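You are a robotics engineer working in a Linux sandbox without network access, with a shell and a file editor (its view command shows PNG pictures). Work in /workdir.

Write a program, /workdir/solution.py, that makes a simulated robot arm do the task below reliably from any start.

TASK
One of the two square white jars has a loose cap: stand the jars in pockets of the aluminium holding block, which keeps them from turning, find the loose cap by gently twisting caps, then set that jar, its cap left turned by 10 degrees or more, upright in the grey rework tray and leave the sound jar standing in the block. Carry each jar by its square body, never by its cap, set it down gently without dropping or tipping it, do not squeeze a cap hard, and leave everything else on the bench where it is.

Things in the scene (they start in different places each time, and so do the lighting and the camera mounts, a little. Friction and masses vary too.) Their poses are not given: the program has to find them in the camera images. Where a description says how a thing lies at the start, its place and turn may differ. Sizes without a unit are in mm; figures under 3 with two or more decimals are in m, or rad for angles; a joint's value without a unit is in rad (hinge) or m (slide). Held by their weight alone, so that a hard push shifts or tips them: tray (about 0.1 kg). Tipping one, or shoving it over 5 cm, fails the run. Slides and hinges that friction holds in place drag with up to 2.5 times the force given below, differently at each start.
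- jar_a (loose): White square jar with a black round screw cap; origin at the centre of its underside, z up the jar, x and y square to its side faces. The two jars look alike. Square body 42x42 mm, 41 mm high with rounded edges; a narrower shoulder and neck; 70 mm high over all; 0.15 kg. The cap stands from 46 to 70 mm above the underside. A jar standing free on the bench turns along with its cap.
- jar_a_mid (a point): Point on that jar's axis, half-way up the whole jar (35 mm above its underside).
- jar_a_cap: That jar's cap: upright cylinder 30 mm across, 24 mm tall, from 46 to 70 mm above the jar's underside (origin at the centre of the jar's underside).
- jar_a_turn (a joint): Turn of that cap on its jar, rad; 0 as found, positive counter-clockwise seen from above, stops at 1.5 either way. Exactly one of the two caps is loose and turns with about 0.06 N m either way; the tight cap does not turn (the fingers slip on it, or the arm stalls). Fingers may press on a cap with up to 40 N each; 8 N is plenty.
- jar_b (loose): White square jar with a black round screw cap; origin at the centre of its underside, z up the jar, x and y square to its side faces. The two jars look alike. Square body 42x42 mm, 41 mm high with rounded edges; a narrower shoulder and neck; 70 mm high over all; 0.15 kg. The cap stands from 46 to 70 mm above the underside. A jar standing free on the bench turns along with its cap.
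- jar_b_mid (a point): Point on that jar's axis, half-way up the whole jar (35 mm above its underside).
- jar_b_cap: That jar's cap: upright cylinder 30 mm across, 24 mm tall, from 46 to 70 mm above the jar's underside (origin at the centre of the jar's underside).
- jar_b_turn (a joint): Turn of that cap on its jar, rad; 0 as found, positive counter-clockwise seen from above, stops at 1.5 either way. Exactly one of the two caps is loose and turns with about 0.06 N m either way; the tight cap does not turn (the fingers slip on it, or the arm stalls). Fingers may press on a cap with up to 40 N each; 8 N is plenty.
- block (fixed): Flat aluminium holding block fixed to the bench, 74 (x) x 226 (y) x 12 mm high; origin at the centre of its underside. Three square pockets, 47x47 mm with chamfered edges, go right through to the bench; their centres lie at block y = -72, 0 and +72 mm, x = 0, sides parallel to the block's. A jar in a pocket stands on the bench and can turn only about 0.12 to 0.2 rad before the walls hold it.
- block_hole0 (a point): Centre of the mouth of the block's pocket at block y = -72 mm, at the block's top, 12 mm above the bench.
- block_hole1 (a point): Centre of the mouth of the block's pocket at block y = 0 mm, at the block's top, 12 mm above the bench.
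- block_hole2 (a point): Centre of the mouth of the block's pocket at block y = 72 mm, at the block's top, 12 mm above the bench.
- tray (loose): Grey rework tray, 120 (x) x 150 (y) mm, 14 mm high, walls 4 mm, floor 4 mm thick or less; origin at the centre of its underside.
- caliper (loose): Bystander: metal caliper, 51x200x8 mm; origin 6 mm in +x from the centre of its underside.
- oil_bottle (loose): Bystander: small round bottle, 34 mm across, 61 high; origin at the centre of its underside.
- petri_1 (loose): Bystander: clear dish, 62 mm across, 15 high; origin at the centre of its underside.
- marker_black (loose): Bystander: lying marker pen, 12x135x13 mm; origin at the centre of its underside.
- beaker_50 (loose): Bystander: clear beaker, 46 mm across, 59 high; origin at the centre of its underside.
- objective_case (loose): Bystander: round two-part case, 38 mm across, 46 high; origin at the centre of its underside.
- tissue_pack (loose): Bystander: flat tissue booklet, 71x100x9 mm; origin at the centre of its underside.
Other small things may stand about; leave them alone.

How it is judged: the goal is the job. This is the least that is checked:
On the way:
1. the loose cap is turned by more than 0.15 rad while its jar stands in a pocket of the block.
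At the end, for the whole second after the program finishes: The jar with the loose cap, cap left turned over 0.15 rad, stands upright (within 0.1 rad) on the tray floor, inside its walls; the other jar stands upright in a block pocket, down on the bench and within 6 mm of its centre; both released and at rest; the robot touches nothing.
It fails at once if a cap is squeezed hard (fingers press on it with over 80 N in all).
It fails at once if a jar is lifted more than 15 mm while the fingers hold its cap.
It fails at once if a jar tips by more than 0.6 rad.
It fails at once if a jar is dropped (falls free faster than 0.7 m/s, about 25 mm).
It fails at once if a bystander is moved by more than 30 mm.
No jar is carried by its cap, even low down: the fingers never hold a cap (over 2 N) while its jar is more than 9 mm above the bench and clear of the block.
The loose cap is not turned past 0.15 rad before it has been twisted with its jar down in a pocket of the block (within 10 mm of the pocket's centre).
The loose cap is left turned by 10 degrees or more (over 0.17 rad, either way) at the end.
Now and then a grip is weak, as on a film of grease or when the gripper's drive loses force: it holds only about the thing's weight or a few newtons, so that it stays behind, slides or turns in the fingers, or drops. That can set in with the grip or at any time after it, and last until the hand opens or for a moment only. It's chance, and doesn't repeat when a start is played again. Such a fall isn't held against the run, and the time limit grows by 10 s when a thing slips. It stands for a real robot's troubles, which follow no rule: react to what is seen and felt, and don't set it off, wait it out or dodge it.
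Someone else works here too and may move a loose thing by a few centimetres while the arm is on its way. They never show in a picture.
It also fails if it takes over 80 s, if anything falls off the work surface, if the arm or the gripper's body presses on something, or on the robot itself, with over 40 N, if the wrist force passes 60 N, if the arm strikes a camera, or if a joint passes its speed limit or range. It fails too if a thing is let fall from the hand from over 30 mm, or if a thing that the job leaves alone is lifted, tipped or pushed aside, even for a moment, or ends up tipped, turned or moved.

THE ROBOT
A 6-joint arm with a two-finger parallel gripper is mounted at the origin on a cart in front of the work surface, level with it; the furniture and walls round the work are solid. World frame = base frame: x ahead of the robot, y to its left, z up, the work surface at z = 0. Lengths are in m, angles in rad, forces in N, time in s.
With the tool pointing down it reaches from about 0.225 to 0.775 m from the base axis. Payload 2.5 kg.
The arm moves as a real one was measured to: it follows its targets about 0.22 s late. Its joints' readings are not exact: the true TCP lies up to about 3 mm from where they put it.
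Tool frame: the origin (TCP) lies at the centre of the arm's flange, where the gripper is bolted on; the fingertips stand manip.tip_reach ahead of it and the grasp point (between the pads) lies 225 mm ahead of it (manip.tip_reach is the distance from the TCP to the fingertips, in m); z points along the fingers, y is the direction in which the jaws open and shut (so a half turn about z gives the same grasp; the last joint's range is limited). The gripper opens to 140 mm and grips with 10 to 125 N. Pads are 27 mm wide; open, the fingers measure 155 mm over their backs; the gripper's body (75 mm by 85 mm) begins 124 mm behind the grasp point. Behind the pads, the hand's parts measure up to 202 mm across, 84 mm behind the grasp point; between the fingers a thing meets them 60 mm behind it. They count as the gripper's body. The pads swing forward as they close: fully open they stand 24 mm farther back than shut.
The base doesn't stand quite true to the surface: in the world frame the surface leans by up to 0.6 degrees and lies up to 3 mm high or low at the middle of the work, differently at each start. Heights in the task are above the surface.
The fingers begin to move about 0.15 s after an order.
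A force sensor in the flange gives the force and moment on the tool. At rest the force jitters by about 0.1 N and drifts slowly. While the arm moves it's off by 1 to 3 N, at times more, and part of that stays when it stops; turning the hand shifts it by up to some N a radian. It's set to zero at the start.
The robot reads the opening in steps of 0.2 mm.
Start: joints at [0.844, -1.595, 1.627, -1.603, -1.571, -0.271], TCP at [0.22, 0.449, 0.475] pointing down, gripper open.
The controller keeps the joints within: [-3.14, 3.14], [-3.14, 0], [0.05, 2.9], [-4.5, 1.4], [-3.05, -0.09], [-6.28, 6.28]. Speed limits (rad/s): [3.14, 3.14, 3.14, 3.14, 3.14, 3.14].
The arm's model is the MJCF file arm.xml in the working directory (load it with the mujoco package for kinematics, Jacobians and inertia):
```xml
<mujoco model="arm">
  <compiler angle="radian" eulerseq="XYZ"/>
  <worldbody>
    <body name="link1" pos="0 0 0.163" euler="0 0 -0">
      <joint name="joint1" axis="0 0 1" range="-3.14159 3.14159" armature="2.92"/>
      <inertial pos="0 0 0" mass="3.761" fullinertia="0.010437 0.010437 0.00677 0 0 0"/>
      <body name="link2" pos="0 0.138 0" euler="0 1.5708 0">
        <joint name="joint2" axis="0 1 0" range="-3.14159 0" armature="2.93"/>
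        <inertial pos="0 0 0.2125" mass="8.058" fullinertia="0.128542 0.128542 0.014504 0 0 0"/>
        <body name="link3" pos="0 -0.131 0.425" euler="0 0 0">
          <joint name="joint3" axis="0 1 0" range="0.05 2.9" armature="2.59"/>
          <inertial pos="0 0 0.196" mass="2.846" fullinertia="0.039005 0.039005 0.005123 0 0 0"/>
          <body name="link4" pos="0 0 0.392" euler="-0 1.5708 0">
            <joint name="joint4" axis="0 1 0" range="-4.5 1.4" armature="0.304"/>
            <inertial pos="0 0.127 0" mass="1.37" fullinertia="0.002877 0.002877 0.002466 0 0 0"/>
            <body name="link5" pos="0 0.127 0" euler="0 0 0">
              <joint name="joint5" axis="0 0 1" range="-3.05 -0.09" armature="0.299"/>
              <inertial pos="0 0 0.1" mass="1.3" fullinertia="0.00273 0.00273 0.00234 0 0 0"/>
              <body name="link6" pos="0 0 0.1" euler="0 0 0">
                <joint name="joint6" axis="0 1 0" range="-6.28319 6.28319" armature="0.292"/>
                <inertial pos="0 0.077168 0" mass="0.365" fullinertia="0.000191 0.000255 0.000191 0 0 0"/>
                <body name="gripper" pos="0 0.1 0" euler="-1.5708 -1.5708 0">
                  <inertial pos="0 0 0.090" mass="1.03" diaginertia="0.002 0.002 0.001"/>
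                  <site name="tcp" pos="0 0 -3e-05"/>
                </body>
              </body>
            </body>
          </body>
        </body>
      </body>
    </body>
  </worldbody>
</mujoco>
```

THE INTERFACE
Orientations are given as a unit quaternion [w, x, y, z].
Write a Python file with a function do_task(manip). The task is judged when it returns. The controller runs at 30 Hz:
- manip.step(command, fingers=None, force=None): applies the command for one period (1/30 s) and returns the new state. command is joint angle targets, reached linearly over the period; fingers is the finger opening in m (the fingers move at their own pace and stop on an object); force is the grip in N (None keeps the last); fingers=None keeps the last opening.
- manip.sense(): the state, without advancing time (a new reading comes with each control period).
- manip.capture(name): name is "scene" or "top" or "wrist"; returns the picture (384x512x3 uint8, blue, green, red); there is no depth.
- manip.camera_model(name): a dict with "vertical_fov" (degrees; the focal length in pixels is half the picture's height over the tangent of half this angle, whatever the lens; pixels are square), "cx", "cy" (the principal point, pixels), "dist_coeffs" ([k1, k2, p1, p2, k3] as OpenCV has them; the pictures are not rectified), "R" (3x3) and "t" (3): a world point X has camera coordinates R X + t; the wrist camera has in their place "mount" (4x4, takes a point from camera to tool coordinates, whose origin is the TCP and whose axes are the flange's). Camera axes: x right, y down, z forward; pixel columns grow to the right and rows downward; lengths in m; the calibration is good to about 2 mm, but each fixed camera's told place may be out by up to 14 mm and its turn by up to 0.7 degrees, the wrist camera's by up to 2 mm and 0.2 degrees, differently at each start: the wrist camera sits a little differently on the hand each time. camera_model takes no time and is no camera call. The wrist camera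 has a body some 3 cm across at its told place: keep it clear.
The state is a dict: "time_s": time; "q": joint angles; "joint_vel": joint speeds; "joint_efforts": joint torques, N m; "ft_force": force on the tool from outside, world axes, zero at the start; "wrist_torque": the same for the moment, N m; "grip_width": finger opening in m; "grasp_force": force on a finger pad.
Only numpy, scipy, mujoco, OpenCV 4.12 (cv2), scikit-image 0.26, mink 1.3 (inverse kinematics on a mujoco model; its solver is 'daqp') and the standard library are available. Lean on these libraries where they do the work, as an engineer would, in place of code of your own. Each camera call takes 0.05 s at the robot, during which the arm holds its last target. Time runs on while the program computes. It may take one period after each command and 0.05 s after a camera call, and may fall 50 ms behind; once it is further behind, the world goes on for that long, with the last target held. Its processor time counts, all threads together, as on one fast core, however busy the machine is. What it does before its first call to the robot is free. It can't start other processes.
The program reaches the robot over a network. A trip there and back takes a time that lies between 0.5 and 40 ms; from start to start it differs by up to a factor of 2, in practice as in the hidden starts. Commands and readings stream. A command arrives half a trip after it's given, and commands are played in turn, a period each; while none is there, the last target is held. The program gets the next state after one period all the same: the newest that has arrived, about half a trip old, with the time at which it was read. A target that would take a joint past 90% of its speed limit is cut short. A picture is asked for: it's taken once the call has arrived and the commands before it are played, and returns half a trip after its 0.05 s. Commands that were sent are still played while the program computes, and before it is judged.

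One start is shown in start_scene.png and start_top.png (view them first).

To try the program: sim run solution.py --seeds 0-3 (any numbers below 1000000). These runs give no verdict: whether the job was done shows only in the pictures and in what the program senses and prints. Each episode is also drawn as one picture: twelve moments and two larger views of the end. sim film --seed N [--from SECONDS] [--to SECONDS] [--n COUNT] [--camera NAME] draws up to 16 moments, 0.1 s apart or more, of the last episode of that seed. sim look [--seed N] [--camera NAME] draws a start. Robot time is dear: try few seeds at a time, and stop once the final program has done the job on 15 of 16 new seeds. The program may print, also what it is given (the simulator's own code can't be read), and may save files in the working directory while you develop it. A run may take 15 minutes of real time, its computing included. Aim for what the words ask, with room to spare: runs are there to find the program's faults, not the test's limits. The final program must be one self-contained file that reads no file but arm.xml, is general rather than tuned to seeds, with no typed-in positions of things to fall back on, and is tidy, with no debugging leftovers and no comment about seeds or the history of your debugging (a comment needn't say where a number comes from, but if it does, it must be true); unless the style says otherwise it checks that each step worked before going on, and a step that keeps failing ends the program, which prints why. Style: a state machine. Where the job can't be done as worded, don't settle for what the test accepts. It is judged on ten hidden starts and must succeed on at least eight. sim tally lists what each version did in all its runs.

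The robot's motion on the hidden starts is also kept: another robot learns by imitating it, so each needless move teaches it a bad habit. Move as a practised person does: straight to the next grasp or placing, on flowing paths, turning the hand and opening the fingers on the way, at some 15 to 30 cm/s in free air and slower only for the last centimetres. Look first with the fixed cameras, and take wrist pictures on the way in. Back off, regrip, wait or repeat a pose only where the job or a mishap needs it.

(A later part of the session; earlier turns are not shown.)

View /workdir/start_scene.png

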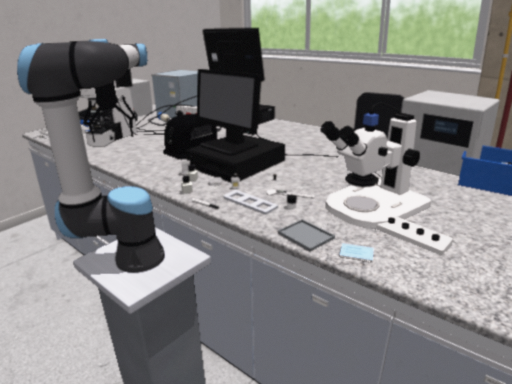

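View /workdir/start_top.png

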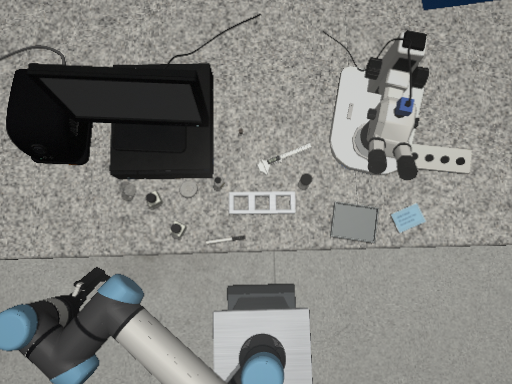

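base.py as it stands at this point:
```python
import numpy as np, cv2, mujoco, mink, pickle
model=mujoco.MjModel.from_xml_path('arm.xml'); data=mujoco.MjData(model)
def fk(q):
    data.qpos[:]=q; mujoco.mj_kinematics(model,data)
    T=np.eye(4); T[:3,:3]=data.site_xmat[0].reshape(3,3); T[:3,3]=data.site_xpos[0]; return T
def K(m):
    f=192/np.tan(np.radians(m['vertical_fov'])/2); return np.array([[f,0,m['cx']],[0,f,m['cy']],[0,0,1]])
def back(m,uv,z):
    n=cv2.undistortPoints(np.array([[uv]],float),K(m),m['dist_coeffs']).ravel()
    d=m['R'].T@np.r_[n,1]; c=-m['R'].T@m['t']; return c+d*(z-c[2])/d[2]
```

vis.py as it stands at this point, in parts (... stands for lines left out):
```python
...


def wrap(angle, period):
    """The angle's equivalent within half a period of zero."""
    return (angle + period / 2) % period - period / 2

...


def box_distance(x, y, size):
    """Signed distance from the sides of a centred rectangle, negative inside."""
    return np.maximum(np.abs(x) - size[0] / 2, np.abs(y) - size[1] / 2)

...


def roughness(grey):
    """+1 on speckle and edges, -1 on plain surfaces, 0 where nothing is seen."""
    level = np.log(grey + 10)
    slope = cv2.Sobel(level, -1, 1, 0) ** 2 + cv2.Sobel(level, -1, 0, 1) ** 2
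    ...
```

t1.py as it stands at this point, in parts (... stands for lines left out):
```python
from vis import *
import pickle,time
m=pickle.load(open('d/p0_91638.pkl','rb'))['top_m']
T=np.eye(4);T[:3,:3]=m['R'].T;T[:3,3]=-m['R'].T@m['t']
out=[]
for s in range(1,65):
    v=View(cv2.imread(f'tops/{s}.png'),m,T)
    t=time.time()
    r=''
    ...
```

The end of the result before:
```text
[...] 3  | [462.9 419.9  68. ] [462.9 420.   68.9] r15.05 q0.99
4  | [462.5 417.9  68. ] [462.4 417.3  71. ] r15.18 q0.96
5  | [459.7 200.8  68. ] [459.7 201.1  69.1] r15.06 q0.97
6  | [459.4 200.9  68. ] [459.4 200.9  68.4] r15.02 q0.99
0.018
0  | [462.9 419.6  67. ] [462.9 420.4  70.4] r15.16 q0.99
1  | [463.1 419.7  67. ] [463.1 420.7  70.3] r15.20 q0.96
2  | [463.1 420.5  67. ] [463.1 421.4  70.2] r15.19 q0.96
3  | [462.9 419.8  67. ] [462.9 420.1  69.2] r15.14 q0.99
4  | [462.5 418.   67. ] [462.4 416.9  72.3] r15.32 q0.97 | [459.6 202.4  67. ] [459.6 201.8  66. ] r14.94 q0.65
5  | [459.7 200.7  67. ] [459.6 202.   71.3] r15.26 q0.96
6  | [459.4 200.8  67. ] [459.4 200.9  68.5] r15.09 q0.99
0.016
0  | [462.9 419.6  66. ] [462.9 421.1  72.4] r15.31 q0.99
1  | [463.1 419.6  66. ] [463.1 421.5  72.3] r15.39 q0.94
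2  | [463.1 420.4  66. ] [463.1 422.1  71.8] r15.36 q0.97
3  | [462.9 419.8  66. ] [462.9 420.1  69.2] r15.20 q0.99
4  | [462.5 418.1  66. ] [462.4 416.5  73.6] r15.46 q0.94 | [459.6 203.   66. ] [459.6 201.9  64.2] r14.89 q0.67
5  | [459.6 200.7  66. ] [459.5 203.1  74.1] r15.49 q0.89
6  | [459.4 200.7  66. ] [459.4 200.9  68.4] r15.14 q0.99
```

```bash
cd /workdir; cat > solution.py <<'E'
"""Stand two jars in the holding block, find the loose cap by twisting, and put that jar in the tray.

The top camera gives the rough layout, wrist pictures taken on the way in give exact places, and the
flange sensor tells when a jar touches down and whether a cap turns. A pose is (x, y, z, yaw): for
the hand, of the point between the fingertips; for a jar, of the centre of its underside; for the
block and the tray, of the centre of the face seen from above.
"""
from collections import Counter
from dataclasses import dataclass

import cv2
import mink
import mujoco
import numpy as np
from scipy.optimize import least_squares
from skimage.feature import peak_local_max

# The things (m).
JAR_WIDTH, BODY_TOP = 0.042, 0.041
CAP_RADIUS = 0.015
CAP_LOW, CAP_HIGH = 0.048, 0.068        # the part of the cap between its rounded edges
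BLOCK_SIZE, BLOCK_TOP = (0.074, 0.226), 0.012
POCKET_MOUTH, POCKET_YS = 0.051, (-0.072, 0.0, 0.072)
TRAY_FLOOR_SIZE, TRAY_FLOOR = (0.112, 0.142), 0.004
TRAY_SPOT = (-0.015, 0.010, 0.0)        # off centre, to keep the wrist away from what stands behind

# The robot.
PERIOD = 1 / 30
PICTURE_AGE = 0.05                      # s between a picture and the state that follows it
REACH = (0.30, 0.75)
CAMERA_LEFT = np.pi / 2                 # hand yaw with the wrist camera on the robot's left
SPEED, TURN_SPEED = 0.26, 1.6           # m/s, rad/s

# Fingertip heights above the bench, and the height at which a jar's underside travels.
BODY_GRIP_Z, CAP_GRIP_Z, HOVER_Z, TRAVEL_Z = 0.019, 0.050, 0.090, 0.120
CARRY_Z = 0.092

# Gripping and feeling.
OPEN = 0.060
SHUT_ON_BODY = 0.035                    # wider than a cap, so that a slipping jar is never caught by it
SHUT_ON_CAP = 0.020
BODY_FORCE, CAP_FORCE = 25.0, 20.0
TOUCH_FORCE, BUMP_FORCE = 4.0, 12.0
TWIST = 0.65                            # rad; a jar's play in its pocket takes up part of this
TIGHT_TORQUE, LOOSE_TORQUE = 0.25, 0.04
MAX_TRIES = 4


class Failure(Exception):
    """The job cannot go on."""


# ---------------------------------------------------------------- geometry

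def wrap(angle, period):
    """The angle's equivalent within half a period of zero."""
    return (angle + period / 2) % period - period / 2


def rot(yaw):
    c, s = np.cos(yaw), np.sin(yaw)
    return np.array([[c, -s, 0], [s, c, 0], [0, 0, 1]])


def place(pose, points):
    """World coordinates of points given in the frame of a pose."""
    return np.asarray(points) @ rot(pose[3]).T + pose[:3]


def gap(a, b):
    """Level distance between two poses."""
    return np.hypot(a[0] - b[0], a[1] - b[1])


def grid(centre, half, z, step):
    """Level grid of points; rows run along x and columns along y."""
    nx, ny = (int(round(h / step)) for h in half)
    x, y = np.mgrid[-nx:nx + 1, -ny:ny + 1] * step
    return np.dstack([x + centre[0], y + centre[1], np.full_like(x, z)])


def workspace(z, step):
    """Grid over all that the arm can reach ahead of it."""
    return grid((np.mean(REACH), 0), (np.ptp(REACH) / 2 + 0.03, REACH[1]), z, step)


def within_reach(points):
    radius = np.hypot(points[..., 0], points[..., 1])
    return (radius > REACH[0]) & (radius < REACH[1])


def box_distance(x, y, size):
    """Signed distance from the sides of a centred rectangle, negative inside."""
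    return np.maximum(np.abs(x) - size[0] / 2, np.abs(y) - size[1] / 2)


def block_face(x, y):
    pockets = [box_distance(x, y - centre, (POCKET_MOUTH, POCKET_MOUTH)) for centre in POCKET_YS]
    return np.maximum(box_distance(x, y, BLOCK_SIZE), -np.min(pockets, axis=0))


def tray_face(x, y):
    return box_distance(x, y, TRAY_FLOOR_SIZE)


def block_outline():
    """Points along the edges of the block's top face, and their normals pointing off that face."""
    points, normals = [], []
    rectangles = [(BLOCK_SIZE, 0, 1)] + [((POCKET_MOUTH, POCKET_MOUTH), y, -1) for y in POCKET_YS]
    for size, y, sign in rectangles:
        for normal in np.array([[1, 0, 0], [-1, 0, 0], [0, 1, 0], [0, -1, 0]]):
            tangent = normal[[1, 0, 2]]
            half_across, half_along = (np.abs(v[:2]) @ size / 2 for v in (normal, tangent))
            for along in np.arange(0.004 - half_along, half_along - 0.004, 0.003):
                points.append(normal * half_across + tangent * along + [0, y, 0])
                normals.append(normal * sign)
    return np.array(points), np.array(normals)


BLOCK_OUTLINE = block_outline()


# ---------------------------------------------------------------- vision

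class View:
    """A picture and the camera that took it; `pose` (4x4) takes camera to world coordinates."""

    def __init__(self, image, model, pose):
        self.colour = image.astype(np.float32)
        self.grey = cv2.cvtColor(self.colour, cv2.COLOR_BGR2GRAY)
        self.focal = image.shape[0] / 2 / np.tan(np.radians(model["vertical_fov"]) / 2)
        self.model = model
        self.axes, self.origin = pose[:3, :3], pose[:3, 3]

    def project(self, points):
        """Pixel columns and rows of world points; points far off the axis land outside the picture."""
        local = (points - self.origin) @ self.axes
        x, y = local[..., 0] / local[..., 2], local[..., 1] / local[..., 2]
        k1, k2, p1, p2, k3 = self.model["dist_coeffs"]
        r2 = x * x + y * y
        gain = np.where(r2 < 1, 1 + r2 * (k1 + r2 * (k2 + r2 * k3)), 1)
        u = self.focal * (x * gain + 2 * p1 * x * y + p2 * (r2 + 2 * x * x)) + self.model["cx"]
        v = self.focal * (y * gain + 2 * p2 * x * y + p1 * (r2 + 2 * y * y)) + self.model["cy"]
        return u.astype(np.float32), v.astype(np.float32)

    def sample(self, image, points):
        """Values of `self.grey` or `self.colour` at a 2-D array of world points; NaN where unseen."""
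        return cv2.remap(image, *self.project(points), cv2.INTER_LINEAR, borderValue=(np.nan,) * 3)

    def slide(self, points, z):
        """The points moved along their lines of sight to the height z."""
        rays = points - self.origin
        return self.origin + rays * ((z - self.origin[2]) / rays[..., 2])[..., None]

    def pixel_size(self, point):
        return np.linalg.norm(point[:3] - self.origin) / self.focal

    def hide_hand(self, hand):
        """Marks as unseen the part of a wrist picture that the fingers and a held jar cover."""
        for front, half_width, low in ((0.024, 0.034, -0.025), (0.020, 0.085, 0.050)):
            corners = [[front, side * half_width, z] for side, z in ((-1, low), (1, low), (1, 0.16), (-1, 0.16))]
            polygon = np.stack(self.project(place(hand, corners)), axis=1).astype(np.int32)
            for image in (self.colour, self.grey):
                cv2.fillConvexPoly(image, polygon, (np.nan,) * 3)


def roughness(grey):
    """+1 on speckle and edges, -1 on plain surfaces, 0 where nothing is seen."""
    level = np.log(grey + 10)
    slope = cv2.Sobel(level, -1, 1, 0) ** 2 + cv2.Sobel(level, -1, 0, 1) ** 2
    plain = 0.2 ** 2
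    return np.nan_to_num((slope - plain) / (slope + plain))


def match_face(view, points, face, yaws):
    """Pose and score (at most 1) of the best match to a plain face with a rough border."""
    rough = roughness(view.sample(view.grey, points))
    local = grid((0, 0), (0.125, 0.125), 0, points[1, 0, 0] - points[0, 0, 0])
    reachable = within_reach(points)
    best_pose, best_score = None, -np.inf
    for yaw in yaws:
        turned = local @ rot(yaw)
        distance = face(turned[..., 0], turned[..., 1])
        inside, border = distance < -0.004, np.abs(distance - 0.002) < 0.003
        kernel = (border / border.sum() - inside / inside.sum()).astype(np.float32) / 2
        score = cv2.filter2D(rough, -1, kernel, borderType=cv2.BORDER_CONSTANT) * reachable
        cell = np.unravel_index(score.argmax(), score.shape)
        if score[cell] > best_score:
            best_pose, best_score = np.r_[points[cell], yaw], score[cell]
    return best_pose, best_score


def first_edges(profiles, threshold):
    """Fractional index of the first step over the threshold in each colour profile; NaN if none."""
    change = np.linalg.norm(profiles - profiles[:, :1], axis=2)
    slope = np.linalg.norm(np.gradient(profiles, axis=1), axis=2)
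    first = (change > np.reshape(threshold, (-1, 1))).argmax(axis=1)
    falling = np.diff(slope, axis=1, append=np.inf) < 0
    peak = (falling & (np.arange(slope.shape[1]) >= first[:, None] - 1)).argmax(axis=1)
    before, at, after = (slope[np.arange(len(slope)), peak + k] for k in (-1, 0, 1))
    shift = np.clip((after - before) / (2 * (2 * at - before - after) + 1e-6), -1, 1)
    return np.where((first > 0) & (peak > 0), peak + shift, np.nan)


def fit_block(view, pose):
    """Refines the block's pose from where its top face's colour ends; None if too few edges fit."""
    points, normals = BLOCK_OUTLINE
    pixel = view.pixel_size(pose)
    offsets = np.arange(-0.005, 0.005, pixel / 2)
    height = pose[2]
    for _ in range(2):
        world, outward = place(pose, points), normals @ rot(pose[3]).T
        profiles = view.sample(view.colour, world[:, None] + outward[:, None] * offsets[:, None])
        profiles[:, 0] = profiles[:, :3].mean(axis=1)
        edges = first_edges(profiles, 6 + 0.1 * profiles[:, 0].mean(axis=1))
        found = np.isfinite(edges)
        if found.sum() < 60:
            return None
        seen = world[found] + outward[found] * (offsets[0] + edges[found] * pixel / 2)[:, None]

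        def misses(p):
            local = (view.slide(seen, p[2]) - p[:3]) @ rot(p[3])
            across = ((local - points[found]) * normals[found]).sum(axis=1)
            return np.r_[across / pixel, (p[2] - height) / 0.003]

        fit = least_squares(misses, pose, loss="cauchy", f_scale=0.7,
                            x_scale=[pixel, pixel, 4 * pixel, 0.01], ftol=1e-4)
        pose = fit.x
    fitting = np.abs(fit.fun[:-1]) < 1
    return pose if np.abs(normals[found][fitting, :2]).sum(axis=0).min() >= 15 else None


def dark_spots(view, points):
    """Centres of cap-sized dark spots with lighter surroundings."""
    step = points[1, 0, 0] - points[0, 0, 0]
    grey = view.sample(view.grey, points)
    level = np.log(np.nan_to_num(grey) + 10)
    local = grid((0, 0), (0.025, 0.025), 0, step)
    radius, bearing = np.hypot(local[..., 0], local[..., 1]), np.arctan2(local[..., 1], local[..., 0])

    def mean(mask):
        return cv2.filter2D(level, -1, (mask / mask.sum()).astype(np.float32))

    ring = (radius > 0.017) & (radius < 0.025)
    sectors = [mean(ring & (np.cos(bearing - a) > 0.85)) for a in np.arange(6) * np.pi / 3]
    contrast = np.sort(sectors, axis=0)[1:4].mean(axis=0) - mean(radius < 0.013)
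    cells = peak_local_max(contrast * (within_reach(points) & np.isfinite(grey)), threshold_abs=0.25,
                           min_distance=int(0.015 / step), num_peaks=12, exclude_border=False)
    return [points[tuple(cell)] for cell in cells]


def fit_cap(view, spot):
    """Centre of the top, and radius, of an upright dark cylinder whose top is at the spot's height."""
    pixel = view.pixel_size(spot)
    bearings = np.linspace(0, 2 * np.pi, 72, endpoint=False)
    outward = np.c_[np.cos(bearings), np.sin(bearings), 0 * bearings]
    radii = np.arange(0.005, 0.030, pixel / 2)
    profiles = view.sample(view.grey, spot + outward[:, None] * radii[:, None])
    profiles[:, 0] = shade = np.median(profiles[:, 0])
    edges = first_edges(np.maximum(profiles, shade)[..., None], 12 + 0.2 * shade)
    found = np.isfinite(edges)
    enough = 0.65 * len(bearings)
    if found.sum() < enough:
        return None
    upper = spot + outward[found] * (radii[0] + edges[found] * pixel / 2)[:, None]
    side = (view.slide(upper, spot[2] - (CAP_HIGH - CAP_LOW)) - upper)[:, :2]

    def misses(cap):
        offset = cap[:2] - upper[:, :2]
        along = np.clip((offset * side).sum(axis=1) / (side * side).sum(axis=1), 0, 1)
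        return (np.linalg.norm(offset - along[:, None] * side, axis=1) - cap[2]) / pixel

    fit = least_squares(misses, [*spot[:2], CAP_RADIUS], loss="cauchy", f_scale=0.5, x_scale=pixel, ftol=1e-4)
    if np.sum(np.abs(fit.fun) < 1) < enough:
        return None
    return np.r_[fit.x[:2], spot[2]], fit.x[2]


def body_yaw(view, base):
    """Turn, modulo a quarter turn, at which the square body's upper edges show best."""
    pixel = view.pixel_size(base)
    yaws = np.radians(np.arange(0, 360, 2))
    normal = np.c_[np.cos(yaws), np.sin(yaws), 0 * yaws][:, None, None]
    tangent = np.c_[-np.sin(yaws), np.cos(yaws), 0 * yaws][:, None, None]
    along = np.linspace(-0.017, 0.017, 20)[:, None, None]
    across = (JAR_WIDTH / 2 - 0.0005 + pixel * np.arange(-2, 3))[:, None]
    points = base + [0, 0, BODY_TOP - 0.002] + normal * across + tangent * along
    level = np.log(view.sample(view.colour, points.reshape(-1, 5, 3)) + 10).reshape(points.shape)
    steps = np.nan_to_num(level[:, :, 2:] - level[:, :, :-2])
    at_cap = view.slide(points[:, :, 2], base[2] + CAP_HIGH) - base
    steps[np.hypot(at_cap[..., 0], at_cap[..., 1]) < CAP_RADIUS + 2 * pixel] = 0
    steps /= np.linalg.norm(steps, axis=3, keepdims=True) + 0.15
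    score = np.linalg.norm(steps.mean(axis=1), axis=2).max(axis=1).reshape(4, -1).mean(axis=0)
    return yaws[score.argmax()]


def jars_from_above(view):
    """Poses of the jars standing on the bench in the top camera's picture."""
    caps = [fit_cap(view, spot) for spot in dark_spots(view, workspace(CAP_HIGH, 0.0025))]
    caps = sorted((cap for cap in caps if cap), key=lambda cap: abs(cap[1] - CAP_RADIUS))
    bases = [top - [0, 0, CAP_HIGH] for top, radius in caps if abs(radius - CAP_RADIUS) < 0.002]
    return [np.r_[base, body_yaw(view, base)] for base in bases]


def jar_from_wrist(view, guess, radius, others=()):
    """Underside centre of the jar nearest the guess, its height told by the cap's size; or None."""
    points = grid(guess, (radius + 0.02, radius + 0.02), guess[2] + CAP_HIGH, 0.002)
    for spot in sorted(dark_spots(view, points), key=lambda spot: gap(spot, guess)):
        cap = fit_cap(view, spot)
        if cap is None:
            continue
        base = view.origin + (cap[0] - view.origin) * CAP_RADIUS / cap[1] - [0, 0, CAP_HIGH]
        if (gap(base, guess) < radius and abs(base[2] - guess[2]) < 0.022
                and all(gap(base, other) > 0.03 for other in others)):
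            return base
    return None


def clutter(view, hand):
    """Share of the ground under the open fingers that is too plain or too dark to be bare bench."""
    grey = view.sample(view.grey, place(np.r_[hand[:2], 0.04, hand[3]], grid((0, 0), (0.03, 0.09), 0, 0.003)))
    plain = cv2.blur(roughness(grey), (5, 5)) < 0.1
    dark = grey < 0.35 * np.nanmedian(grey)
    beside = np.abs(np.linspace(-0.09, 0.09, grey.shape[1])) > 0.036
    return np.mean((plain | dark)[:, beside])


# ---------------------------------------------------------------- motion

def move_time(distance, turn=0.0):
    return 0.3 + max(abs(distance) / SPEED, abs(turn) / TURN_SPEED)


class Arm:
    """Moves the hand, pointing down, along a sum of smooth strokes, which may overlap."""

    def __init__(self, manip):
        model = mujoco.MjModel.from_xml_path("arm.xml")
        self.commanded, self.measured = mink.Configuration(model), mink.Configuration(model)
        self.task = mink.FrameTask("tcp", "site", position_cost=1.0, orientation_cost=1.0)
        self.manip = manip
        self.state = manip.sense()
        self.commanded.update(self.state["q"])
        self.forces = [self.state["ft_force"]]
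        self.opening = self.grip = None
        self.clock = 0.0
        self.halt()

    def tool(self, q):
        self.measured.update(q)
        return self.measured.get_transform_frame_to_world("tcp", "site").as_matrix()

    def hand(self, tool):
        yaw = CAMERA_LEFT + wrap(np.arctan2(tool[1, 0], tool[0, 0]) - CAMERA_LEFT, 2 * np.pi)
        return np.r_[tool[:3, 3] + tool[:3, 2] * self.manip.tip_reach, yaw]

    @property
    def pose(self):
        """Where the hand is now; `goal` is where it will be after all strokes."""
        return self.hand(self.tool(self.state["q"]))

    @property
    def time_left(self):
        return max([start + duration - self.clock for start, duration, _ in self.strokes], default=0.0)

    @property
    def width(self):
        return self.state["grip_width"]

    def force(self, samples=2):
        return np.mean(self.forces[-samples:], axis=0)

    def halt(self):
        """Drops all strokes and holds the hand where it is."""
        self.goal, self.strokes = self.pose, []

    def stroke(self, duration, delay=0.0, xy=None, z=None, yaw=None):
        """Adds a stroke that takes the given parts of the goal to new values."""
        goal = self.goal.copy()
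        for part, value in ((slice(0, 2), xy), (2, z), (3, yaw)):
            if value is not None:
                goal[part] = value
        self.strokes.append((self.clock + delay, duration, goal - self.goal))
        self.goal = goal

    def aim(self, target):
        """Bends the path over to a target's place and turn."""
        needed = move_time(gap(target, self.goal), target[3] - self.goal[3])
        self.stroke(needed, xy=target[:2], yaw=target[3])

    def rise(self, z):
        """Starts up to a height; returns the delay after which the hand may set off sideways."""
        if z <= self.goal[2]:
            return 0.0
        duration = move_time(z - self.goal[2])
        self.stroke(duration, z=z)
        return 0.55 * duration

    def travel(self, target, delay):
        """Sets off towards a target's place and turn; returns the time until it is commanded there."""
        duration = move_time(gap(target, self.goal), target[3] - self.goal[3])
        self.stroke(duration, delay, xy=target[:2])
        self.stroke(0.85 * duration, delay, yaw=target[3])
        return delay + duration

    def fingers(self, opening, grip=None):
        self.opening, self.grip = opening, grip

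    def step(self):
        self.clock += PERIOD
        self.strokes = [s for s in self.strokes if s[0] + s[1] > self.clock]
        pose = self.goal.copy()
        for start, duration, change in self.strokes:
            done = max(0.0, (self.clock - start) / duration)
            pose -= change * (1 - done * done * (3 - 2 * done))
        tool = np.eye(4)
        tool[:3, :3] = rot(pose[3]) @ np.diag([1, -1, -1])
        tool[:3, 3] = pose[:3] + [0, 0, self.manip.tip_reach]
        self.task.set_target(mink.SE3.from_matrix(tool))
        for _ in range(2):
            self.commanded.integrate_inplace(mink.solve_ik(self.commanded, [self.task], 1.0, "daqp", 1e-9), 1.0)
        self.state = self.manip.step(self.commanded.q, fingers=self.opening, force=self.grip)
        self.forces.append(self.state["ft_force"])

    def run(self, until, patience=1.0):
        """Steps until a condition holds; False if it still fails `patience` s after the last stroke."""
        for _ in range(int((self.time_left + patience) / PERIOD)):
            if until():
                return True
            self.step()
        return bool(until())

    def wait(self, seconds):
        for _ in range(round(seconds / PERIOD)):
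            self.step()

    def look(self):
        """A wrist view, and the hand's pose when it was taken."""
        image = self.manip.capture("wrist")
        self.state = self.manip.sense()
        tool = self.tool(self.state["q"] - self.state["joint_vel"] * PICTURE_AGE)
        model = self.manip.camera_model("wrist")
        return View(image, model, tool @ model["mount"]), self.hand(tool)

    def overview(self):
        image = self.manip.capture("top")
        model = self.manip.camera_model("top")
        pose = np.eye(4)
        pose[:3, :3], pose[:3, 3] = np.transpose(model["R"]), -np.transpose(model["R"]) @ model["t"]
        return View(image, model, pose)


# ---------------------------------------------------------------- the job

@dataclass(eq=False)
class Jar:
    pose: np.ndarray
    pocket: int                 # index of the pocket that is meant for it
    in_pocket: bool = False
    cap: str = "untested"       # or "tight" or "loose"


class Job:
    """State machine: each state is a method that checks its own work and returns the next state."""

    def __init__(self, manip):
        self.arm = Arm(manip)
        self.tries = Counter()
        self.top = self.block = self.tray = None
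        self.block_measured = False
        self.jars, self.jar = [], None
        self.held = None        # the held jar's underside centre in the hand's frame

    def run(self):
        state = self.survey
        while state:
            state = state()

    def retry(self, trouble, state):
        """Goes to a state that mends the trouble, unless that trouble keeps coming back."""
        self.tries[trouble] += 1
        if self.tries[trouble] >= MAX_TRIES:
            raise Failure(f"{trouble}, {MAX_TRIES} times")
        print(f"{self.arm.state['time_s']:.1f} s: {trouble}")
        return state

    # What is known about the scene.

    def other_jars(self):
        return [jar.pose for jar in self.jars if jar is not self.jar]

    def pocket(self, jar):
        """Pose of the bench at the centre of a jar's pocket."""
        return np.r_[place(self.block, [0, POCKET_YS[jar.pocket], -BLOCK_TOP]), self.block[3]]

    def destination(self):
        if self.jar.cap == "loose":
            return np.r_[place(self.tray, TRAY_SPOT), self.tray[3]]
        return self.pocket(self.jar)

    def hand_at_destination(self):
        """Pose of the hand that stands the held jar at its destination."""
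        spot = self.destination()
        yaw = CAMERA_LEFT + wrap(spot[3], np.pi / 2)
        return np.r_[spot[:3] - rot(yaw) @ self.held, yaw]

    def grip_yaw(self):
        """Hand yaw square to the jar: the one nearest the placing yaw, unless things are in the way."""
        placing = CAMERA_LEFT + wrap(self.block[3], np.pi / 2)
        turn = wrap(self.jar.pose[3] - placing, np.pi / 2)

        def cost(yaw):
            fingers = place(np.r_[self.jar.pose[:3], yaw], [[0, 0.04, 0], [0, -0.04, 0]])
            near = min(gap(finger, other) for finger in fingers for other in self.other_jars())
            crowding = clutter(self.top, np.r_[self.jar.pose[:3], yaw]) + 20 * max(0, 0.06 - near)
            return crowding + 0.1 * abs(yaw - placing)

        return min(placing + turn, placing + turn - np.copysign(np.pi / 2, turn), key=cost)

    def see_jar(self, radius):
        """Updates the current jar's pose from a wrist picture; False if it is not seen."""
        view, _ = self.arm.look()
        base = jar_from_wrist(view, self.jar.pose, radius, self.other_jars())
        if base is not None:
            self.jar.pose = np.r_[base, body_yaw(view, base)]
        return base is not None

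    def see_held(self, view, hand):
        """Updates where the jar sits in the hand; False if it is not there."""
        base = jar_from_wrist(view, place(hand, self.held), 0.015)
        if base is not None:
            self.held = (base - hand[:3]) @ rot(hand[3])
        return base is not None

    def see_destination(self, view, hand):
        """Updates the pose of the tray or the block from a wrist picture; False if it is not seen."""
        view.hide_hand(hand)
        if self.jar.cap == "loose":
            points = grid(self.tray, (0.15, 0.15), self.tray[2], 0.0025)
            pose, score = match_face(view, points, tray_face, self.tray[3] + np.radians(np.arange(-12, 13, 4)))
            seen = score > 0.12 and gap(pose, self.tray) < 0.07
            if seen:
                self.tray = pose
            return seen
        pose = self.block
        if not self.block_measured:
            points = grid(pose, (0.09, 0.15), pose[2], 0.002)
            pose, _ = match_face(view, points, block_face, pose[3] + np.radians(np.arange(-4, 5, 2)))
        pose = fit_block(view, pose)
        if pose is None or gap(pose, self.block) > 0.045:
            return False
        if not self.block_measured:
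            # The block is fixed, so its shift is the top camera's error, which the other things share.
            for rough in [self.tray] + self.other_jars():
                rough[:3] += pose[:3] - self.block[:3]
        self.block, self.block_measured = pose, True
        return True

    def holds(self, width):
        return abs(self.arm.width - width) < 0.003

    def close_on(self, width, opening, force):
        """Closes the fingers; True if they come to rest pressing on a thing of this width."""
        self.arm.fingers(opening, force)
        return self.arm.run(lambda: self.holds(width) and self.arm.state["grasp_force"] > 0.6 * force, 0.9)

    def open_fingers(self, clear):
        self.arm.fingers(OPEN)
        if not self.arm.run(lambda: self.arm.width > clear):
            raise Failure("the fingers do not open")

    def lower_fingers(self, z, delay=0.0):
        """Lowers the open hand round a jar; False if it bumps into something."""
        arm = self.arm
        rest = arm.force(6)
        arm.stroke(0.3 + abs(arm.goal[2] - z) / 0.2, delay, z=z)

        def bumped():
            return np.linalg.norm(arm.force() - rest) > BUMP_FORCE

        arm.run(lambda: bumped() or np.all(np.abs(arm.pose - arm.goal) < [0.002, 0.002, 0.006, 0.06]))
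        if bumped():
            arm.halt()
        return not bumped()

    # The states.

    def survey(self):
        """Finds the jars, the block and the tray with the top camera."""
        self.top = self.arm.overview()
        poses = jars_from_above(self.top)[:2]
        yaws = np.radians(np.arange(-90, 90, 5))
        self.block, block_score = match_face(self.top, workspace(BLOCK_TOP, 0.003), block_face, yaws)
        self.tray, tray_score = match_face(self.top, workspace(TRAY_FLOOR, 0.005), tray_face, yaws)
        if len(poses) < 2 or block_score < 0.2 or tray_score < 0.4:
            return self.retry("the jars, the block and the tray are not all in sight", self.survey)
        poses.sort(key=lambda pose: gap(pose, self.arm.pose))
        far = max((0, 2), key=lambda i: gap(place(self.block, [0, POCKET_YS[i], 0]), poses[1]))
        self.jars = [Jar(poses[0], far), Jar(poses[1], 1)]
        return self.choose

    def choose(self):
        """Both jars into the block, then the caps, the nearest first, until one turns."""
        waiting = [jar for jar in self.jars if not jar.in_pocket]
        untested = [jar for jar in self.jars if jar.cap == "untested"]
        if waiting:
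            self.jar = waiting[0]
            return self.approach
        if not untested:
            raise Failure("neither cap turns")
        self.jar = min(untested, key=lambda jar: gap(jar.pose, self.arm.pose))
        return self.grip_cap

    def approach(self):
        """Brings the open hand over the jar, steering by wrist pictures."""
        arm, jar = self.arm, self.jar
        arrival = arm.travel(np.r_[jar.pose[:3], self.grip_yaw()], arm.rise(jar.pose[2] + TRAVEL_Z))
        sinking = min(arrival, 0.5 + (arm.goal[2] - HOVER_Z) / 0.12)
        arm.stroke(sinking, arrival + 0.2 - sinking, z=jar.pose[2] + HOVER_Z)

        def steer():
            arm.aim(np.r_[jar.pose[:3], arm.goal[3] + wrap(jar.pose[3] - arm.goal[3], np.pi / 2)])

        arm.run(lambda: gap(arm.pose, arm.goal) < 0.06)
        if self.see_jar(0.08):
            steer()
        arm.fingers(OPEN)
        for _ in range(3):
            arm.run(lambda: arm.time_left < 0.15 and gap(arm.pose, arm.goal) < 0.015)
            if not self.see_jar(0.08):
                break
            on_course = gap(jar.pose, arm.goal) < 0.008 and abs(wrap(jar.pose[3] - arm.goal[3], np.pi / 2)) < 0.2
            steer()
            if on_course:
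                return self.grip_body
        return self.retry("the jar is not where it was seen", self.search)

    def search(self):
        """Looks for a mislaid jar from higher up."""
        arm, jar = self.arm, self.jar
        arm.fingers(0.14)
        arm.rise(0.2)
        arm.run(lambda: abs(arm.pose[2] - arm.goal[2]) < 0.01)
        if self.see_jar(0.2):
            return self.approach
        return self.retry("no upright jar is in sight", self.search)

    def grip_body(self):
        """Lowers the fingers past the cap and grips the square body."""
        arm, jar = self.arm, self.jar
        if not self.lower_fingers(jar.pose[2] + BODY_GRIP_Z):
            return self.retry("the fingers bumped into something", self.approach)
        if not self.close_on(JAR_WIDTH, SHUT_ON_BODY, BODY_FORCE):
            self.open_fingers(OPEN - 0.005)
            return self.retry("the grip on the body failed", self.approach)
        self.held = (jar.pose[:3] - arm.pose[:3]) @ rot(arm.pose[3])
        return self.carry

    def carry(self):
        """Lifts the jar, sees that it comes along, and takes it over its destination."""
        arm, jar = self.arm, self.jar
        jar.in_pocket = False
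        start, gripped = arm.pose, self.held
        arm.travel(self.hand_at_destination(), arm.rise(start[2] + CARRY_Z))
        arm.run(lambda: arm.pose[2] > start[2] + 0.008)
        if not self.see_held(*arm.look()) or np.linalg.norm(self.held - gripped) > 0.005:
            arm.halt()
            arm.aim(start)
            return self.retry("the jar slipped as it was lifted", self.put_back)
        for near in (0.05, 0.01, 0.002):
            arm.run(lambda: gap(arm.pose, arm.goal) < near or not self.holds(JAR_WIDTH))
            if not self.holds(JAR_WIDTH):
                return self.retry("the jar fell", self.lost)
            view, hand = arm.look()
            if self.see_held(view, hand) and self.see_destination(view, hand):
                arm.aim(self.hand_at_destination())
                return self.set_down
        raise Failure("the place for the jar is not in sight")

    def touch_down(self, z):
        """Sinks slowly past the hand height z until the jar is borne; returns how far above z that was."""
        arm = self.arm
        rest = arm.force(8)[2]
        if arm.goal[2] > z + 0.002:
            arm.stroke(0.2 + (arm.goal[2] - z) / 0.035, z=z + 0.002)
        arm.stroke(0.9, max(0, arm.time_left - 0.35), z=z - 0.007)
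        touched = arm.run(lambda: arm.force(1)[2] - rest > TOUCH_FORCE or not self.holds(JAR_WIDTH), 0.3)
        arm.halt()
        return arm.pose[2] - z if touched else -np.inf

    def set_down(self):
        """Lowers the jar into its pocket or the tray, with a last look on the way."""
        arm = self.arm
        for _ in range(3):
            arm.run(lambda: arm.time_left < 0.3)
            if arm.goal[2] > self.hand_at_destination()[2] + 0.03:
                arm.stroke(0.65, z=self.hand_at_destination()[2] + 0.022)
            arm.run(lambda: arm.time_left < 0.2 or not self.holds(JAR_WIDTH))
            view, hand = arm.look()
            if not (self.holds(JAR_WIDTH) and self.see_held(view, hand)):
                return self.retry("the jar fell", self.lost)
            self.see_destination(view, hand)
            target = self.hand_at_destination()
            on_course = gap(target, arm.goal) < (0.008 if self.jar.cap == "loose" else 0.003)
            arm.aim(target)
            if on_course:
                break
        arm.run(lambda: arm.time_left < 0.25)
        height = self.touch_down(target[2])
        if not self.holds(JAR_WIDTH):
            return self.retry("the jar fell", self.lost)
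        if height > 0.006:
            arm.rise(target[2] + 0.025)
            return self.retry("the jar caught on an edge", self.set_down)
        return self.release

    def release(self):
        """Lets go, and sees that the jar stands where it should."""
        jar, spot = self.jar, self.destination()
        jar.pose = spot.copy()
        self.open_fingers(JAR_WIDTH + 0.004)
        tolerance = 0.015 if jar.cap == "loose" else 0.005
        if not self.see_jar(0.03) or gap(jar.pose, spot) > tolerance or jar.pose[2] > spot[2] + 0.006:
            return self.retry("the jar does not stand in its place", self.approach)
        if jar.cap == "loose":
            return self.withdraw
        jar.in_pocket = True
        return self.choose

    def put_back(self):
        """Stands a slipping jar back where it came from, for a fresh grip."""
        if self.holds(JAR_WIDTH):
            self.touch_down(self.jar.pose[2] - self.held[2])
        self.open_fingers(OPEN - 0.005)
        return self.approach

    def lost(self):
        """Stops, and looks for a jar that has left the hand."""
        arm = self.arm
        arm.halt()
        self.jar.pose = np.r_[arm.pose[:2], self.jar.pose[2], arm.pose[3]]
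        self.open_fingers(OPEN - 0.005)
        return self.search

    def grip_cap(self):
        """Takes the cap of a jar that stands in its pocket."""
        arm, jar = self.arm, self.jar
        target = np.r_[jar.pose[:2], self.pocket(jar)[2] + CAP_GRIP_Z, CAMERA_LEFT + wrap(self.block[3], np.pi / 2)]
        delay = 0.0
        if gap(target, arm.goal) > 0.01:
            delay = arm.travel(target, arm.rise(self.pocket(jar)[2] + HOVER_Z - 0.01)) - 0.25
        else:
            arm.aim(target)
        if not self.lower_fingers(target[2], delay):
            raise Failure("the fingers bumped into something on the way to a cap")
        if not self.close_on(2 * CAP_RADIUS, SHUT_ON_CAP, CAP_FORCE):
            self.open_fingers(JAR_WIDTH)
            return self.retry("the grip on the cap failed", self.grip_cap)
        return self.twist

    def twist(self):
        """Twists the cap anticlockwise, and stops at once if it resists."""
        arm, jar = self.arm, self.jar
        start = arm.pose[3]
        rest = arm.state["wrist_torque"][2]
        torques = []

        def over():
            torques.append(rest - arm.state["wrist_torque"][2])
            return torques[-1] > TIGHT_TORQUE or arm.pose[3] > start + TWIST - 0.04

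        arm.stroke(1.2, yaw=start + TWIST)
        arm.run(over)
        if torques[-1] > TIGHT_TORQUE:
            arm.halt()
            jar.cap = "tight"
        elif np.median(torques[-10:]) > LOOSE_TORQUE:
            jar.cap = "loose"
        print(f"cap {jar.cap}: {np.median(torques[-10:]):.3f} N m, peak {max(torques):.3f} N m, "
              f"hand turned {arm.pose[3] - start:.2f} rad")
        self.open_fingers(2 * CAP_RADIUS + 0.004)
        if jar.cap == "untested":
            return self.retry("the fingers slid on the cap", self.grip_cap)
        if jar.cap == "tight":
            return self.choose
        arm.aim(np.r_[jar.pose[:3], start])
        arm.run(lambda: arm.time_left < 0.35)
        return self.grip_body

    def withdraw(self):
        """Lifts the hand clear of the jar."""
        arm = self.arm
        arm.rise(self.jar.pose[2] + HOVER_Z + 0.01)
        arm.run(lambda: arm.time_left == 0, 0.1)
        print("done: the jar with the loose cap is in the tray, and the sound one is in the block")
        return None


def do_task(manip):
    cv2.setNumThreads(1)
    try:
        Job(manip).run()
    except Failure as failure:
        print(f"stopped: {failure}")
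E
cat > wrap.txt <<'E'

# ---- development recorder
import pickle as _pk, time as _tm
_do=do_task
class _Rec:
    def __init__(s,m): s.m=m; s.tip_reach=m.tip_reach; s.log=[]; s.pics=[]; s.ev=[]; s.name=''
    def step(s,c,fingers=None,force=None):
        st=s.m.step(c,fingers=fingers,force=force); s.log.append(dict(st,cmd=np.array(c),f=fingers,name=s.name)); return st
    def sense(s): return s.m.sense()
    def camera_model(s,n): return s.m.camera_model(n)
    def capture(s,n):
        im=s.m.capture(n); s.pics.append(dict(n=n,im=im,a=s.m.sense(),name=s.name)); return im
def _run(self):
    state=self.survey; r=self.arm.manip
    while state:
        r.name=state.__name__; r.ev.append((self.arm.state['time_s'],r.name,'')); state=state()
Job.run=_run
def _w(name,show):
    f=getattr(Job,name)
    def g(self,*a):
        o=f(self,*a); self.arm.manip.ev.append((self.arm.state['time_s'],'   '+name,f'{o} {show(self)}')); return o
    setattr(Job,name,g)
_mm=lambda p:(np.array(p)*[1e3,1e3,1e3,57.3][:len(p)]).round(1)
_w('see_jar',lambda s:f'{_mm(s.jar.pose)} hand {_mm(s.arm.pose)} goal {_mm(s.arm.goal)}')
_w('see_held',lambda s:_mm(s.held))
_w('see_destination',lambda s:f'{_mm(s.tray if s.jar.cap=="loose" else s.block)} hand {_mm(s.arm.pose)}')
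_w('touch_down',lambda s:s.arm.force(1).round(1))
_w('survey',lambda s:f'{[_mm(j.pose) for j in s.jars]} {_mm(s.block)} {_mm(s.tray)}')
def do_task(m):
    r=_Rec(m)
    try: _do(r)
    finally:
        key=int(r.pics[0]['im'].astype(np.int64).sum())
        _pk.dump(dict(log=r.log,pics=r.pics,ev=r.ev,cam=m.camera_model('wrist'),top=m.camera_model('top')),open(f'd/r{key}.pkl','wb')); print('KEY',key)
E
cat > go.sh <<'E'
#!/bin/bash
cat solution.py wrap.txt > dev.py
sim run dev.py --seeds "$@" > d/out.txt; awk '/^seed [0-9]+: /{s=$2; sub(":","",s)} /KEY/{system("mv d/r"$2".pkl d/seed"s".pkl"); next} !/printed:/{print}' d/out.txt
E
chmod +x go.sh
cat > show.py <<'E'
import sys,pickle,numpy as np,cv2
from base import fk
d=pickle.load(open(f'd/seed{sys.argv[1]}.pkl','rb'))
if len(sys.argv)==2:
    for e in d['ev']: print('%.2f'%e[0],e[1],e[2][:260].split('>>')[-1])
    ims=[]
    for p in d['pics']:
        im=p['im'].copy(); cv2.putText(im,'%.1f %s'%(p['a']['time_s'],p['name']),(5,25),0,.8,(0,0,255),2); ims.append(cv2.resize(im,(384,288),interpolation=cv2.INTER_AREA))
    ims+=[ims[0]*0]*(-len(ims)%5)
    cv2.imwrite('d/s.png',np.vstack([np.hstack(ims[i:i+5]) for i in range(0,len(ims),5)]))
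else:
    np.set_printoptions(suppress=True,linewidth=200)
    def P(q):
        T=fk(q); return np.r_[(T[:3,3]+T[:3,2]*.2439)*1e3,np.degrees(np.arctan2(T[1,0],T[0,0]))].round(1)
    for l in d['log'][::int(sys.argv[4]) if len(sys.argv)>4 else 1]:
        if float(sys.argv[2])<=l['time_s']<=float(sys.argv[3]): print('%.2f'%l['time_s'],l['name'],P(l['cmd'])[2:],P(l['q']),l['ft_force'].round(1),'%.3f w%.1f g%.1f'%(l['wrist_torque'][2],l['grip_width']*1e3,l['grasp_force']))
E
cat > t1.py <<'E'
from solution import *
import pickle,time,glob
m=pickle.load(open('d/p0_91638.pkl','rb'))['top_m']
T=np.eye(4);T[:3,:3]=m['R'].T;T[:3,3]=-m['R'].T@m['t']
cv2.setNumThreads(1);out=[]
for s in range(1,65):
    im=cv2.imread(f'tops/{s}.png');v=View(im,m,T); t=time.time()
    J=jars_from_above(v); yaws = np.radians(np.arange(-90, 90, 5))
    b=match_face(v, workspace(BLOCK_TOP, 0.003), block_face, yaws); tr=match_face(v, workspace(TRAY_FLOOR, 0.005), tray_face, yaws)
    print(s,len(J),b[0].round(2),round(b[1],2),tr[0].round(2),round(tr[1],2),[[round(float(clutter(v,j+[0,0,0,k*np.pi/2])),2) for k in (0,1)] for j in J],round(time.time()-t,2))
E
python t1.py
```

```text
1 2 [0.47 0.04 0.01 0.09] 0.5 [ 0.44 -0.2   0.    0.  ] 0.76 [[0.08, 0.05], [0.12, 0.11]] 0.38
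2 2 [ 0.46  0.03  0.01 -0.17] 0.42 [ 0.42 -0.25  0.   -0.17] 0.77 [[0.12, 0.12], [0.07, 0.2]] 0.35
3 2 [0.46 0.04 0.01 0.09] 0.4 [ 0.39 -0.28  0.   -0.17] 0.77 [[0.13, 0.13], [0.21, 0.09]] 0.35
4 2 [ 0.44  0.02  0.01 -0.17] 0.45 [ 0.43 -0.3   0.   -0.17] 0.78 [[0.1, 0.14], [0.06, 0.12]] 0.38
5 2 [ 0.49  0.07  0.01 -0.09] 0.41 [ 0.38 -0.26  0.   -0.26] 0.75 [[0.1, 0.37], [0.14, 0.22]] 0.38
6 2 [0.44 0.02 0.01 0.  ] 0.43 [ 0.44 -0.23  0.   -0.17] 0.75 [[0.11, 0.06], [0.17, 0.13]] 0.35
7 2 [ 0.46  0.02  0.01 -0.17] 0.44 [ 0.42 -0.2   0.    0.09] 0.77 [[0.08, 0.26], [0.14, 0.05]] 0.33
8 2 [0.42 0.05 0.01 0.09] 0.48 [ 0.38 -0.32  0.   -0.09] 0.72 [[0.16, 0.13], [0.14, 0.18]] 0.34
9 2 [0.46 0.03 0.01 0.09] 0.42 [ 0.43 -0.3   0.    0.17] 0.76 [[0.04, 0.19], [0.17, 0.08]] 0.34
10 2 [ 0.48  0.07  0.01 -0.09] 0.33 [ 0.4  -0.24  0.    0.17] 0.72 [[0.16, 0.14], [0.12, 0.14]] 0.32
11 2 [ 0.4  -0.02  0.01 -0.35] 0.5 [ 0.36 -0.24  0.   -0.26] 0.77 [[0.08, 0.2], [0.09, 0.23]] 0.32
12 3 [ 0.49  0.06  0.01 -0.26] 0.36 [ 0.43 -0.2   0.   -0.35] 0.74 [[0.37, 0.42], [0.09, 0.1], [0.1, 0.21]] 0.34
13 2 [ 0.49  0.02  0.01 -0.26] 0.5 [ 0.4  -0.24  0.   -0.26] 0.78 [[0.1, 0.2], [0.09, 0.24]] 0.33
14 2 [0.51 0.04 0.01 0.26] 0.41 [ 0.46 -0.21  0.    0.09] 0.77 [[0.09, 0.08], [0.04, 0.15]] 0.33
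15 2 [ 0.49  0.08  0.01 -0.09] 0.44 [ 0.39 -0.33  0.   -0.09] 0.8 [[0.08, 0.18], [0.19, 0.19]] 0.33
16 2 [ 0.48 -0.03  0.01 -0.26] 0.37 [ 0.4  -0.26  0.    0.17] 0.76 [[0.15, 0.05], [0.07, 0.22]] 0.34
17 2 [0.47 0.02 0.01 0.09] 0.42 [ 0.43 -0.26  0.    0.09] 0.75 [[0.13, 0.19], [0.11, 0.17]] 0.33
18 2 [0.5  0.08 0.01 0.  ] 0.32 [ 0.42 -0.24  0.   -0.09] 0.72 [[0.06, 0.24], [0.21, 0.2]] 0.34
19 2 [ 0.46  0.05  0.01 -0.17] 0.36 [ 0.43 -0.28  0.    0.09] 0.74 [[0.16, 0.09], [0.23, 0.17]] 0.33
20 4 [0.43 0.02 0.01 0.09] 0.49 [ 0.46 -0.26  0.    0.26] 0.75 [[0.1, 0.25], [0.12, 0.06], [0.05, 0.1], [0.19, 0.13]] 0.33
21 2 [ 0.4  -0.01  0.01 -0.44] 0.36 [ 0.4  -0.26  0.   -0.26] 0.75 [[0.12, 0.08], [0.12, 0.18]] 0.32
22 2 [ 0.39 -0.02  0.01  0.  ] 0.41 [ 0.38 -0.24  0.    0.09] 0.74 [[0.07, 0.12], [0.36, 0.08]] 0.33
23 2 [ 0.51  0.03  0.01 -0.26] 0.39 [ 0.44 -0.24  0.   -0.17] 0.69 [[0.04, 0.02], [0.18, 0.03]] 0.34
24 2 [ 0.43 -0.02  0.01 -0.09] 0.46 [ 0.46 -0.25  0.   -0.26] 0.78 [[0.16, 0.25], [0.29, 0.19]] 0.31
25 2 [ 0.42  0.06  0.01 -0.09] 0.42 [ 0.37 -0.26  0.    0.09] 0.63 [[0.12, 0.11], [0.09, 0.07]] 0.32
26 2 [0.45 0.06 0.01 0.09] 0.42 [ 0.43 -0.24  0.   -0.17] 0.74 [[0.14, 0.16], [0.18, 0.12]] 0.33
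27 2 [0.43 0.04 0.01 0.  ] 0.38 [ 0.42 -0.2   0.   -0.17] 0.73 [[0.23, 0.06], [0.22, 0.1]] 0.33
28 2 [ 0.52  0.04  0.01 -0.35] 0.49 [ 0.38 -0.25  0.    0.26] 0.74 [[0.1, 0.26], [0.16, 0.15]] 0.35
29 2 [ 0.4   0.    0.01 -0.17] 0.43 [ 0.38 -0.23  0.   -0.09] 0.77 [[0.08, 0.07], [0.18, 0.1]] 0.37
30 2 [0.43 0.05 0.01 0.17] 0.45 [ 0.48 -0.24  0.   -0.17] 0.75 [[0.13, 0.4], [0.08, 0.38]] 0.33
31 2 [0.52 0.03 0.01 0.09] 0.44 [ 0.43 -0.26  0.   -0.17] 0.75 [[0.12, 0.1], [0.14, 0.08]] 0.36
32 2 [ 0.46  0.03  0.01 -0.09] 0.46 [ 0.38 -0.22  0.    0.09] 0.75 [[0.11, 0.07], [0.19, 0.15]] 0.35
33 2 [ 0.45  0.01  0.01 -0.17] 0.49 [ 0.37 -0.24  0.   -0.09] 0.77 [[0.08, 0.05], [0.36, 0.19]] 0.34
34 2 [ 0.43 -0.01  0.01  0.  ] 0.54 [ 0.44 -0.29  0.    0.26] 0.76 [[0.16, 0.18], [0.18, 0.1]] 0.33
35 2 [ 0.49 -0.02  0.01  0.17] 0.42 [ 0.37 -0.29  0.    0.17] 0.75 [[0.42, 0.21], [0.09, 0.09]] 0.34
36 2 [ 0.45  0.02  0.01 -0.09] 0.45 [ 0.38 -0.32  0.    0.17] 0.76 [[0.49, 0.1], [0.17, 0.04]] 0.34
37 2 [0.42 0.08 0.01 0.26] 0.45 [ 0.38 -0.3   0.   -0.26] 0.76 [[0.28, 0.05], [0.13, 0.26]] 0.34
38 2 [ 0.39 -0.02  0.01  0.  ] 0.41 [ 0.4  -0.35  0.   -0.09] 0.79 [[0.2, 0.12], [0.14, 0.06]] 0.34
39 3 [0.5  0.04 0.01 0.  ] 0.38 [ 0.44 -0.27  0.   -0.09] 0.76 [[0.02, 0.06], [0.05, 0.3], [0.31, 0.44]] 0.35
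40 2 [ 0.45  0.07  0.01 -0.17] 0.45 [ 0.4  -0.28  0.   -0.09] 0.77 [[0.09, 0.27], [0.22, 0.13]] 0.34
41 2 [0.47 0.05 0.01 0.09] 0.47 [ 0.42 -0.25  0.    0.09] 0.73 [[0.12, 0.15], [0.14, 0.23]] 0.33
42 2 [0.47 0.03 0.01 0.09] 0.42 [ 0.36 -0.22  0.    0.09] 0.73 [[0.21, 0.2], [0.12, 0.16]] 0.33
43 2 [0.48 0.03 0.01 0.26] 0.39 [ 0.43 -0.24  0.   -0.17] 0.74 [[0.07, 0.02], [0.26, 0.25]] 0.32
44 2 [ 0.41 -0.01  0.01  0.26] 0.47 [ 0.43 -0.28  0.   -0.09] 0.71 [[0.08, 0.09], [0.23, 0.1]] 0.33
45 2 [ 0.45 -0.01  0.01  0.  ] 0.45 [ 0.4  -0.29  0.    0.17] 0.74 [[0.03, 0.21], [0.08, 0.18]] 0.33
46 2 [ 0.49 -0.05  0.01  0.  ] 0.4 [ 0.43 -0.3   0.    0.17] 0.74 [[0.12, 0.09], [0.08, 0.1]] 0.33
47 2 [ 0.52 -0.02  0.01 -0.35] 0.47 [ 0.44 -0.31  0.    0.17] 0.77 [[0.06, 0.14], [0.1, 0.17]] 0.32
48 3 [ 0.46 -0.    0.01  0.  ] 0.45 [ 0.42 -0.24  0.    0.09] 0.75 [[0.41, 0.46], [0.39, 0.04], [0.25, 0.1]] 0.33
49 2 [ 0.43 -0.03  0.01 -0.09] 0.42 [ 0.42 -0.26  0.    0.17] 0.74 [[0.1, 0.06], [0.15, 0.31]] 0.34
50 2 [ 0.5  -0.01  0.01  0.  ] 0.47 [ 0.38 -0.26  0.    0.09] 0.77 [[0.03, 0.06], [0.07, 0.43]] 0.34
51 2 [ 0.52 -0.01  0.01 -0.26] 0.43 [ 0.4  -0.22  0.    0.09] 0.75 [[0.1, 0.03], [0.01, 0.07]] 0.32
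52 2 [ 0.47  0.08  0.01 -0.26] 0.48 [ 0.44 -0.24  0.   -0.26] 0.64 [[0.03, 0.07], [0.21, 0.03]] 0.33
53 2 [ 0.45 -0.02  0.01  0.17] 0.47 [ 0.43 -0.3   0.    0.09] 0.78 [[0.13, 0.13], [0.43, 0.18]] 0.32
54 2 [0.47 0.01 0.01 0.  ] 0.41 [ 0.38 -0.26  0.   -0.17] 0.74 [[0.17, 0.08], [0.05, 0.33]] 0.32
55 2 [0.48 0.12 0.01 0.  ] 0.43 [ 0.42 -0.25  0.    0.26] 0.74 [[0.01, 0.17], [0.05, 0.25]] 0.33
56 3 [0.49 0.04 0.01 0.17] 0.41 [ 0.44 -0.26  0.   -0.17] 0.65 [[0.34, 0.42], [0.07, 0.11], [0.08, 0.11]] 0.33
57 2 [ 0.4  -0.02  0.01 -0.26] 0.48 [ 0.4  -0.28  0.    0.09] 0.75 [[0.1, 0.05], [0.17, 0.13]] 0.34
58 2 [ 0.43  0.1   0.01 -0.09] 0.36 [ 0.45 -0.29  0.   -0.17] 0.77 [[0.24, 0.26], [0.18, 0.27]] 0.34
59 2 [ 0.45  0.09  0.01 -0.09] 0.35 [ 0.38 -0.26  0.    0.26] 0.72 [[0.43, 0.14], [0.07, 0.26]] 0.33
60 2 [ 0.46 -0.02  0.01  0.26] 0.54 [ 0.43 -0.3   0.    0.17] 0.74 [[0.14, 0.27], [0.14, 0.12]] 0.32
61 2 [0.43 0.04 0.01 0.09] 0.5 [ 0.43 -0.28  0.    0.26] 0.76 [[0.07, 0.32], [0.18, 0.14]] 0.33
62 2 [ 0.49  0.02  0.01 -0.26] 0.47 [ 0.39 -0.24  0.    0.17] 0.73 [[0.06, 0.14], [0.11, 0.07]] 0.32
63 2 [ 0.48 -0.01  0.01 -0.09] 0.41 [ 0.4  -0.33  0.   -0.09] 0.74 [[0.14, 0.09], [0.49, 0.07]] 0.33
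64 2 [0.43 0.03 0.01 0.  ] 0.47 [ 0.36 -0.27  0.   -0.09] 0.74 [[0.1, 0.26], [0.02, 0.23]] 0.33
```

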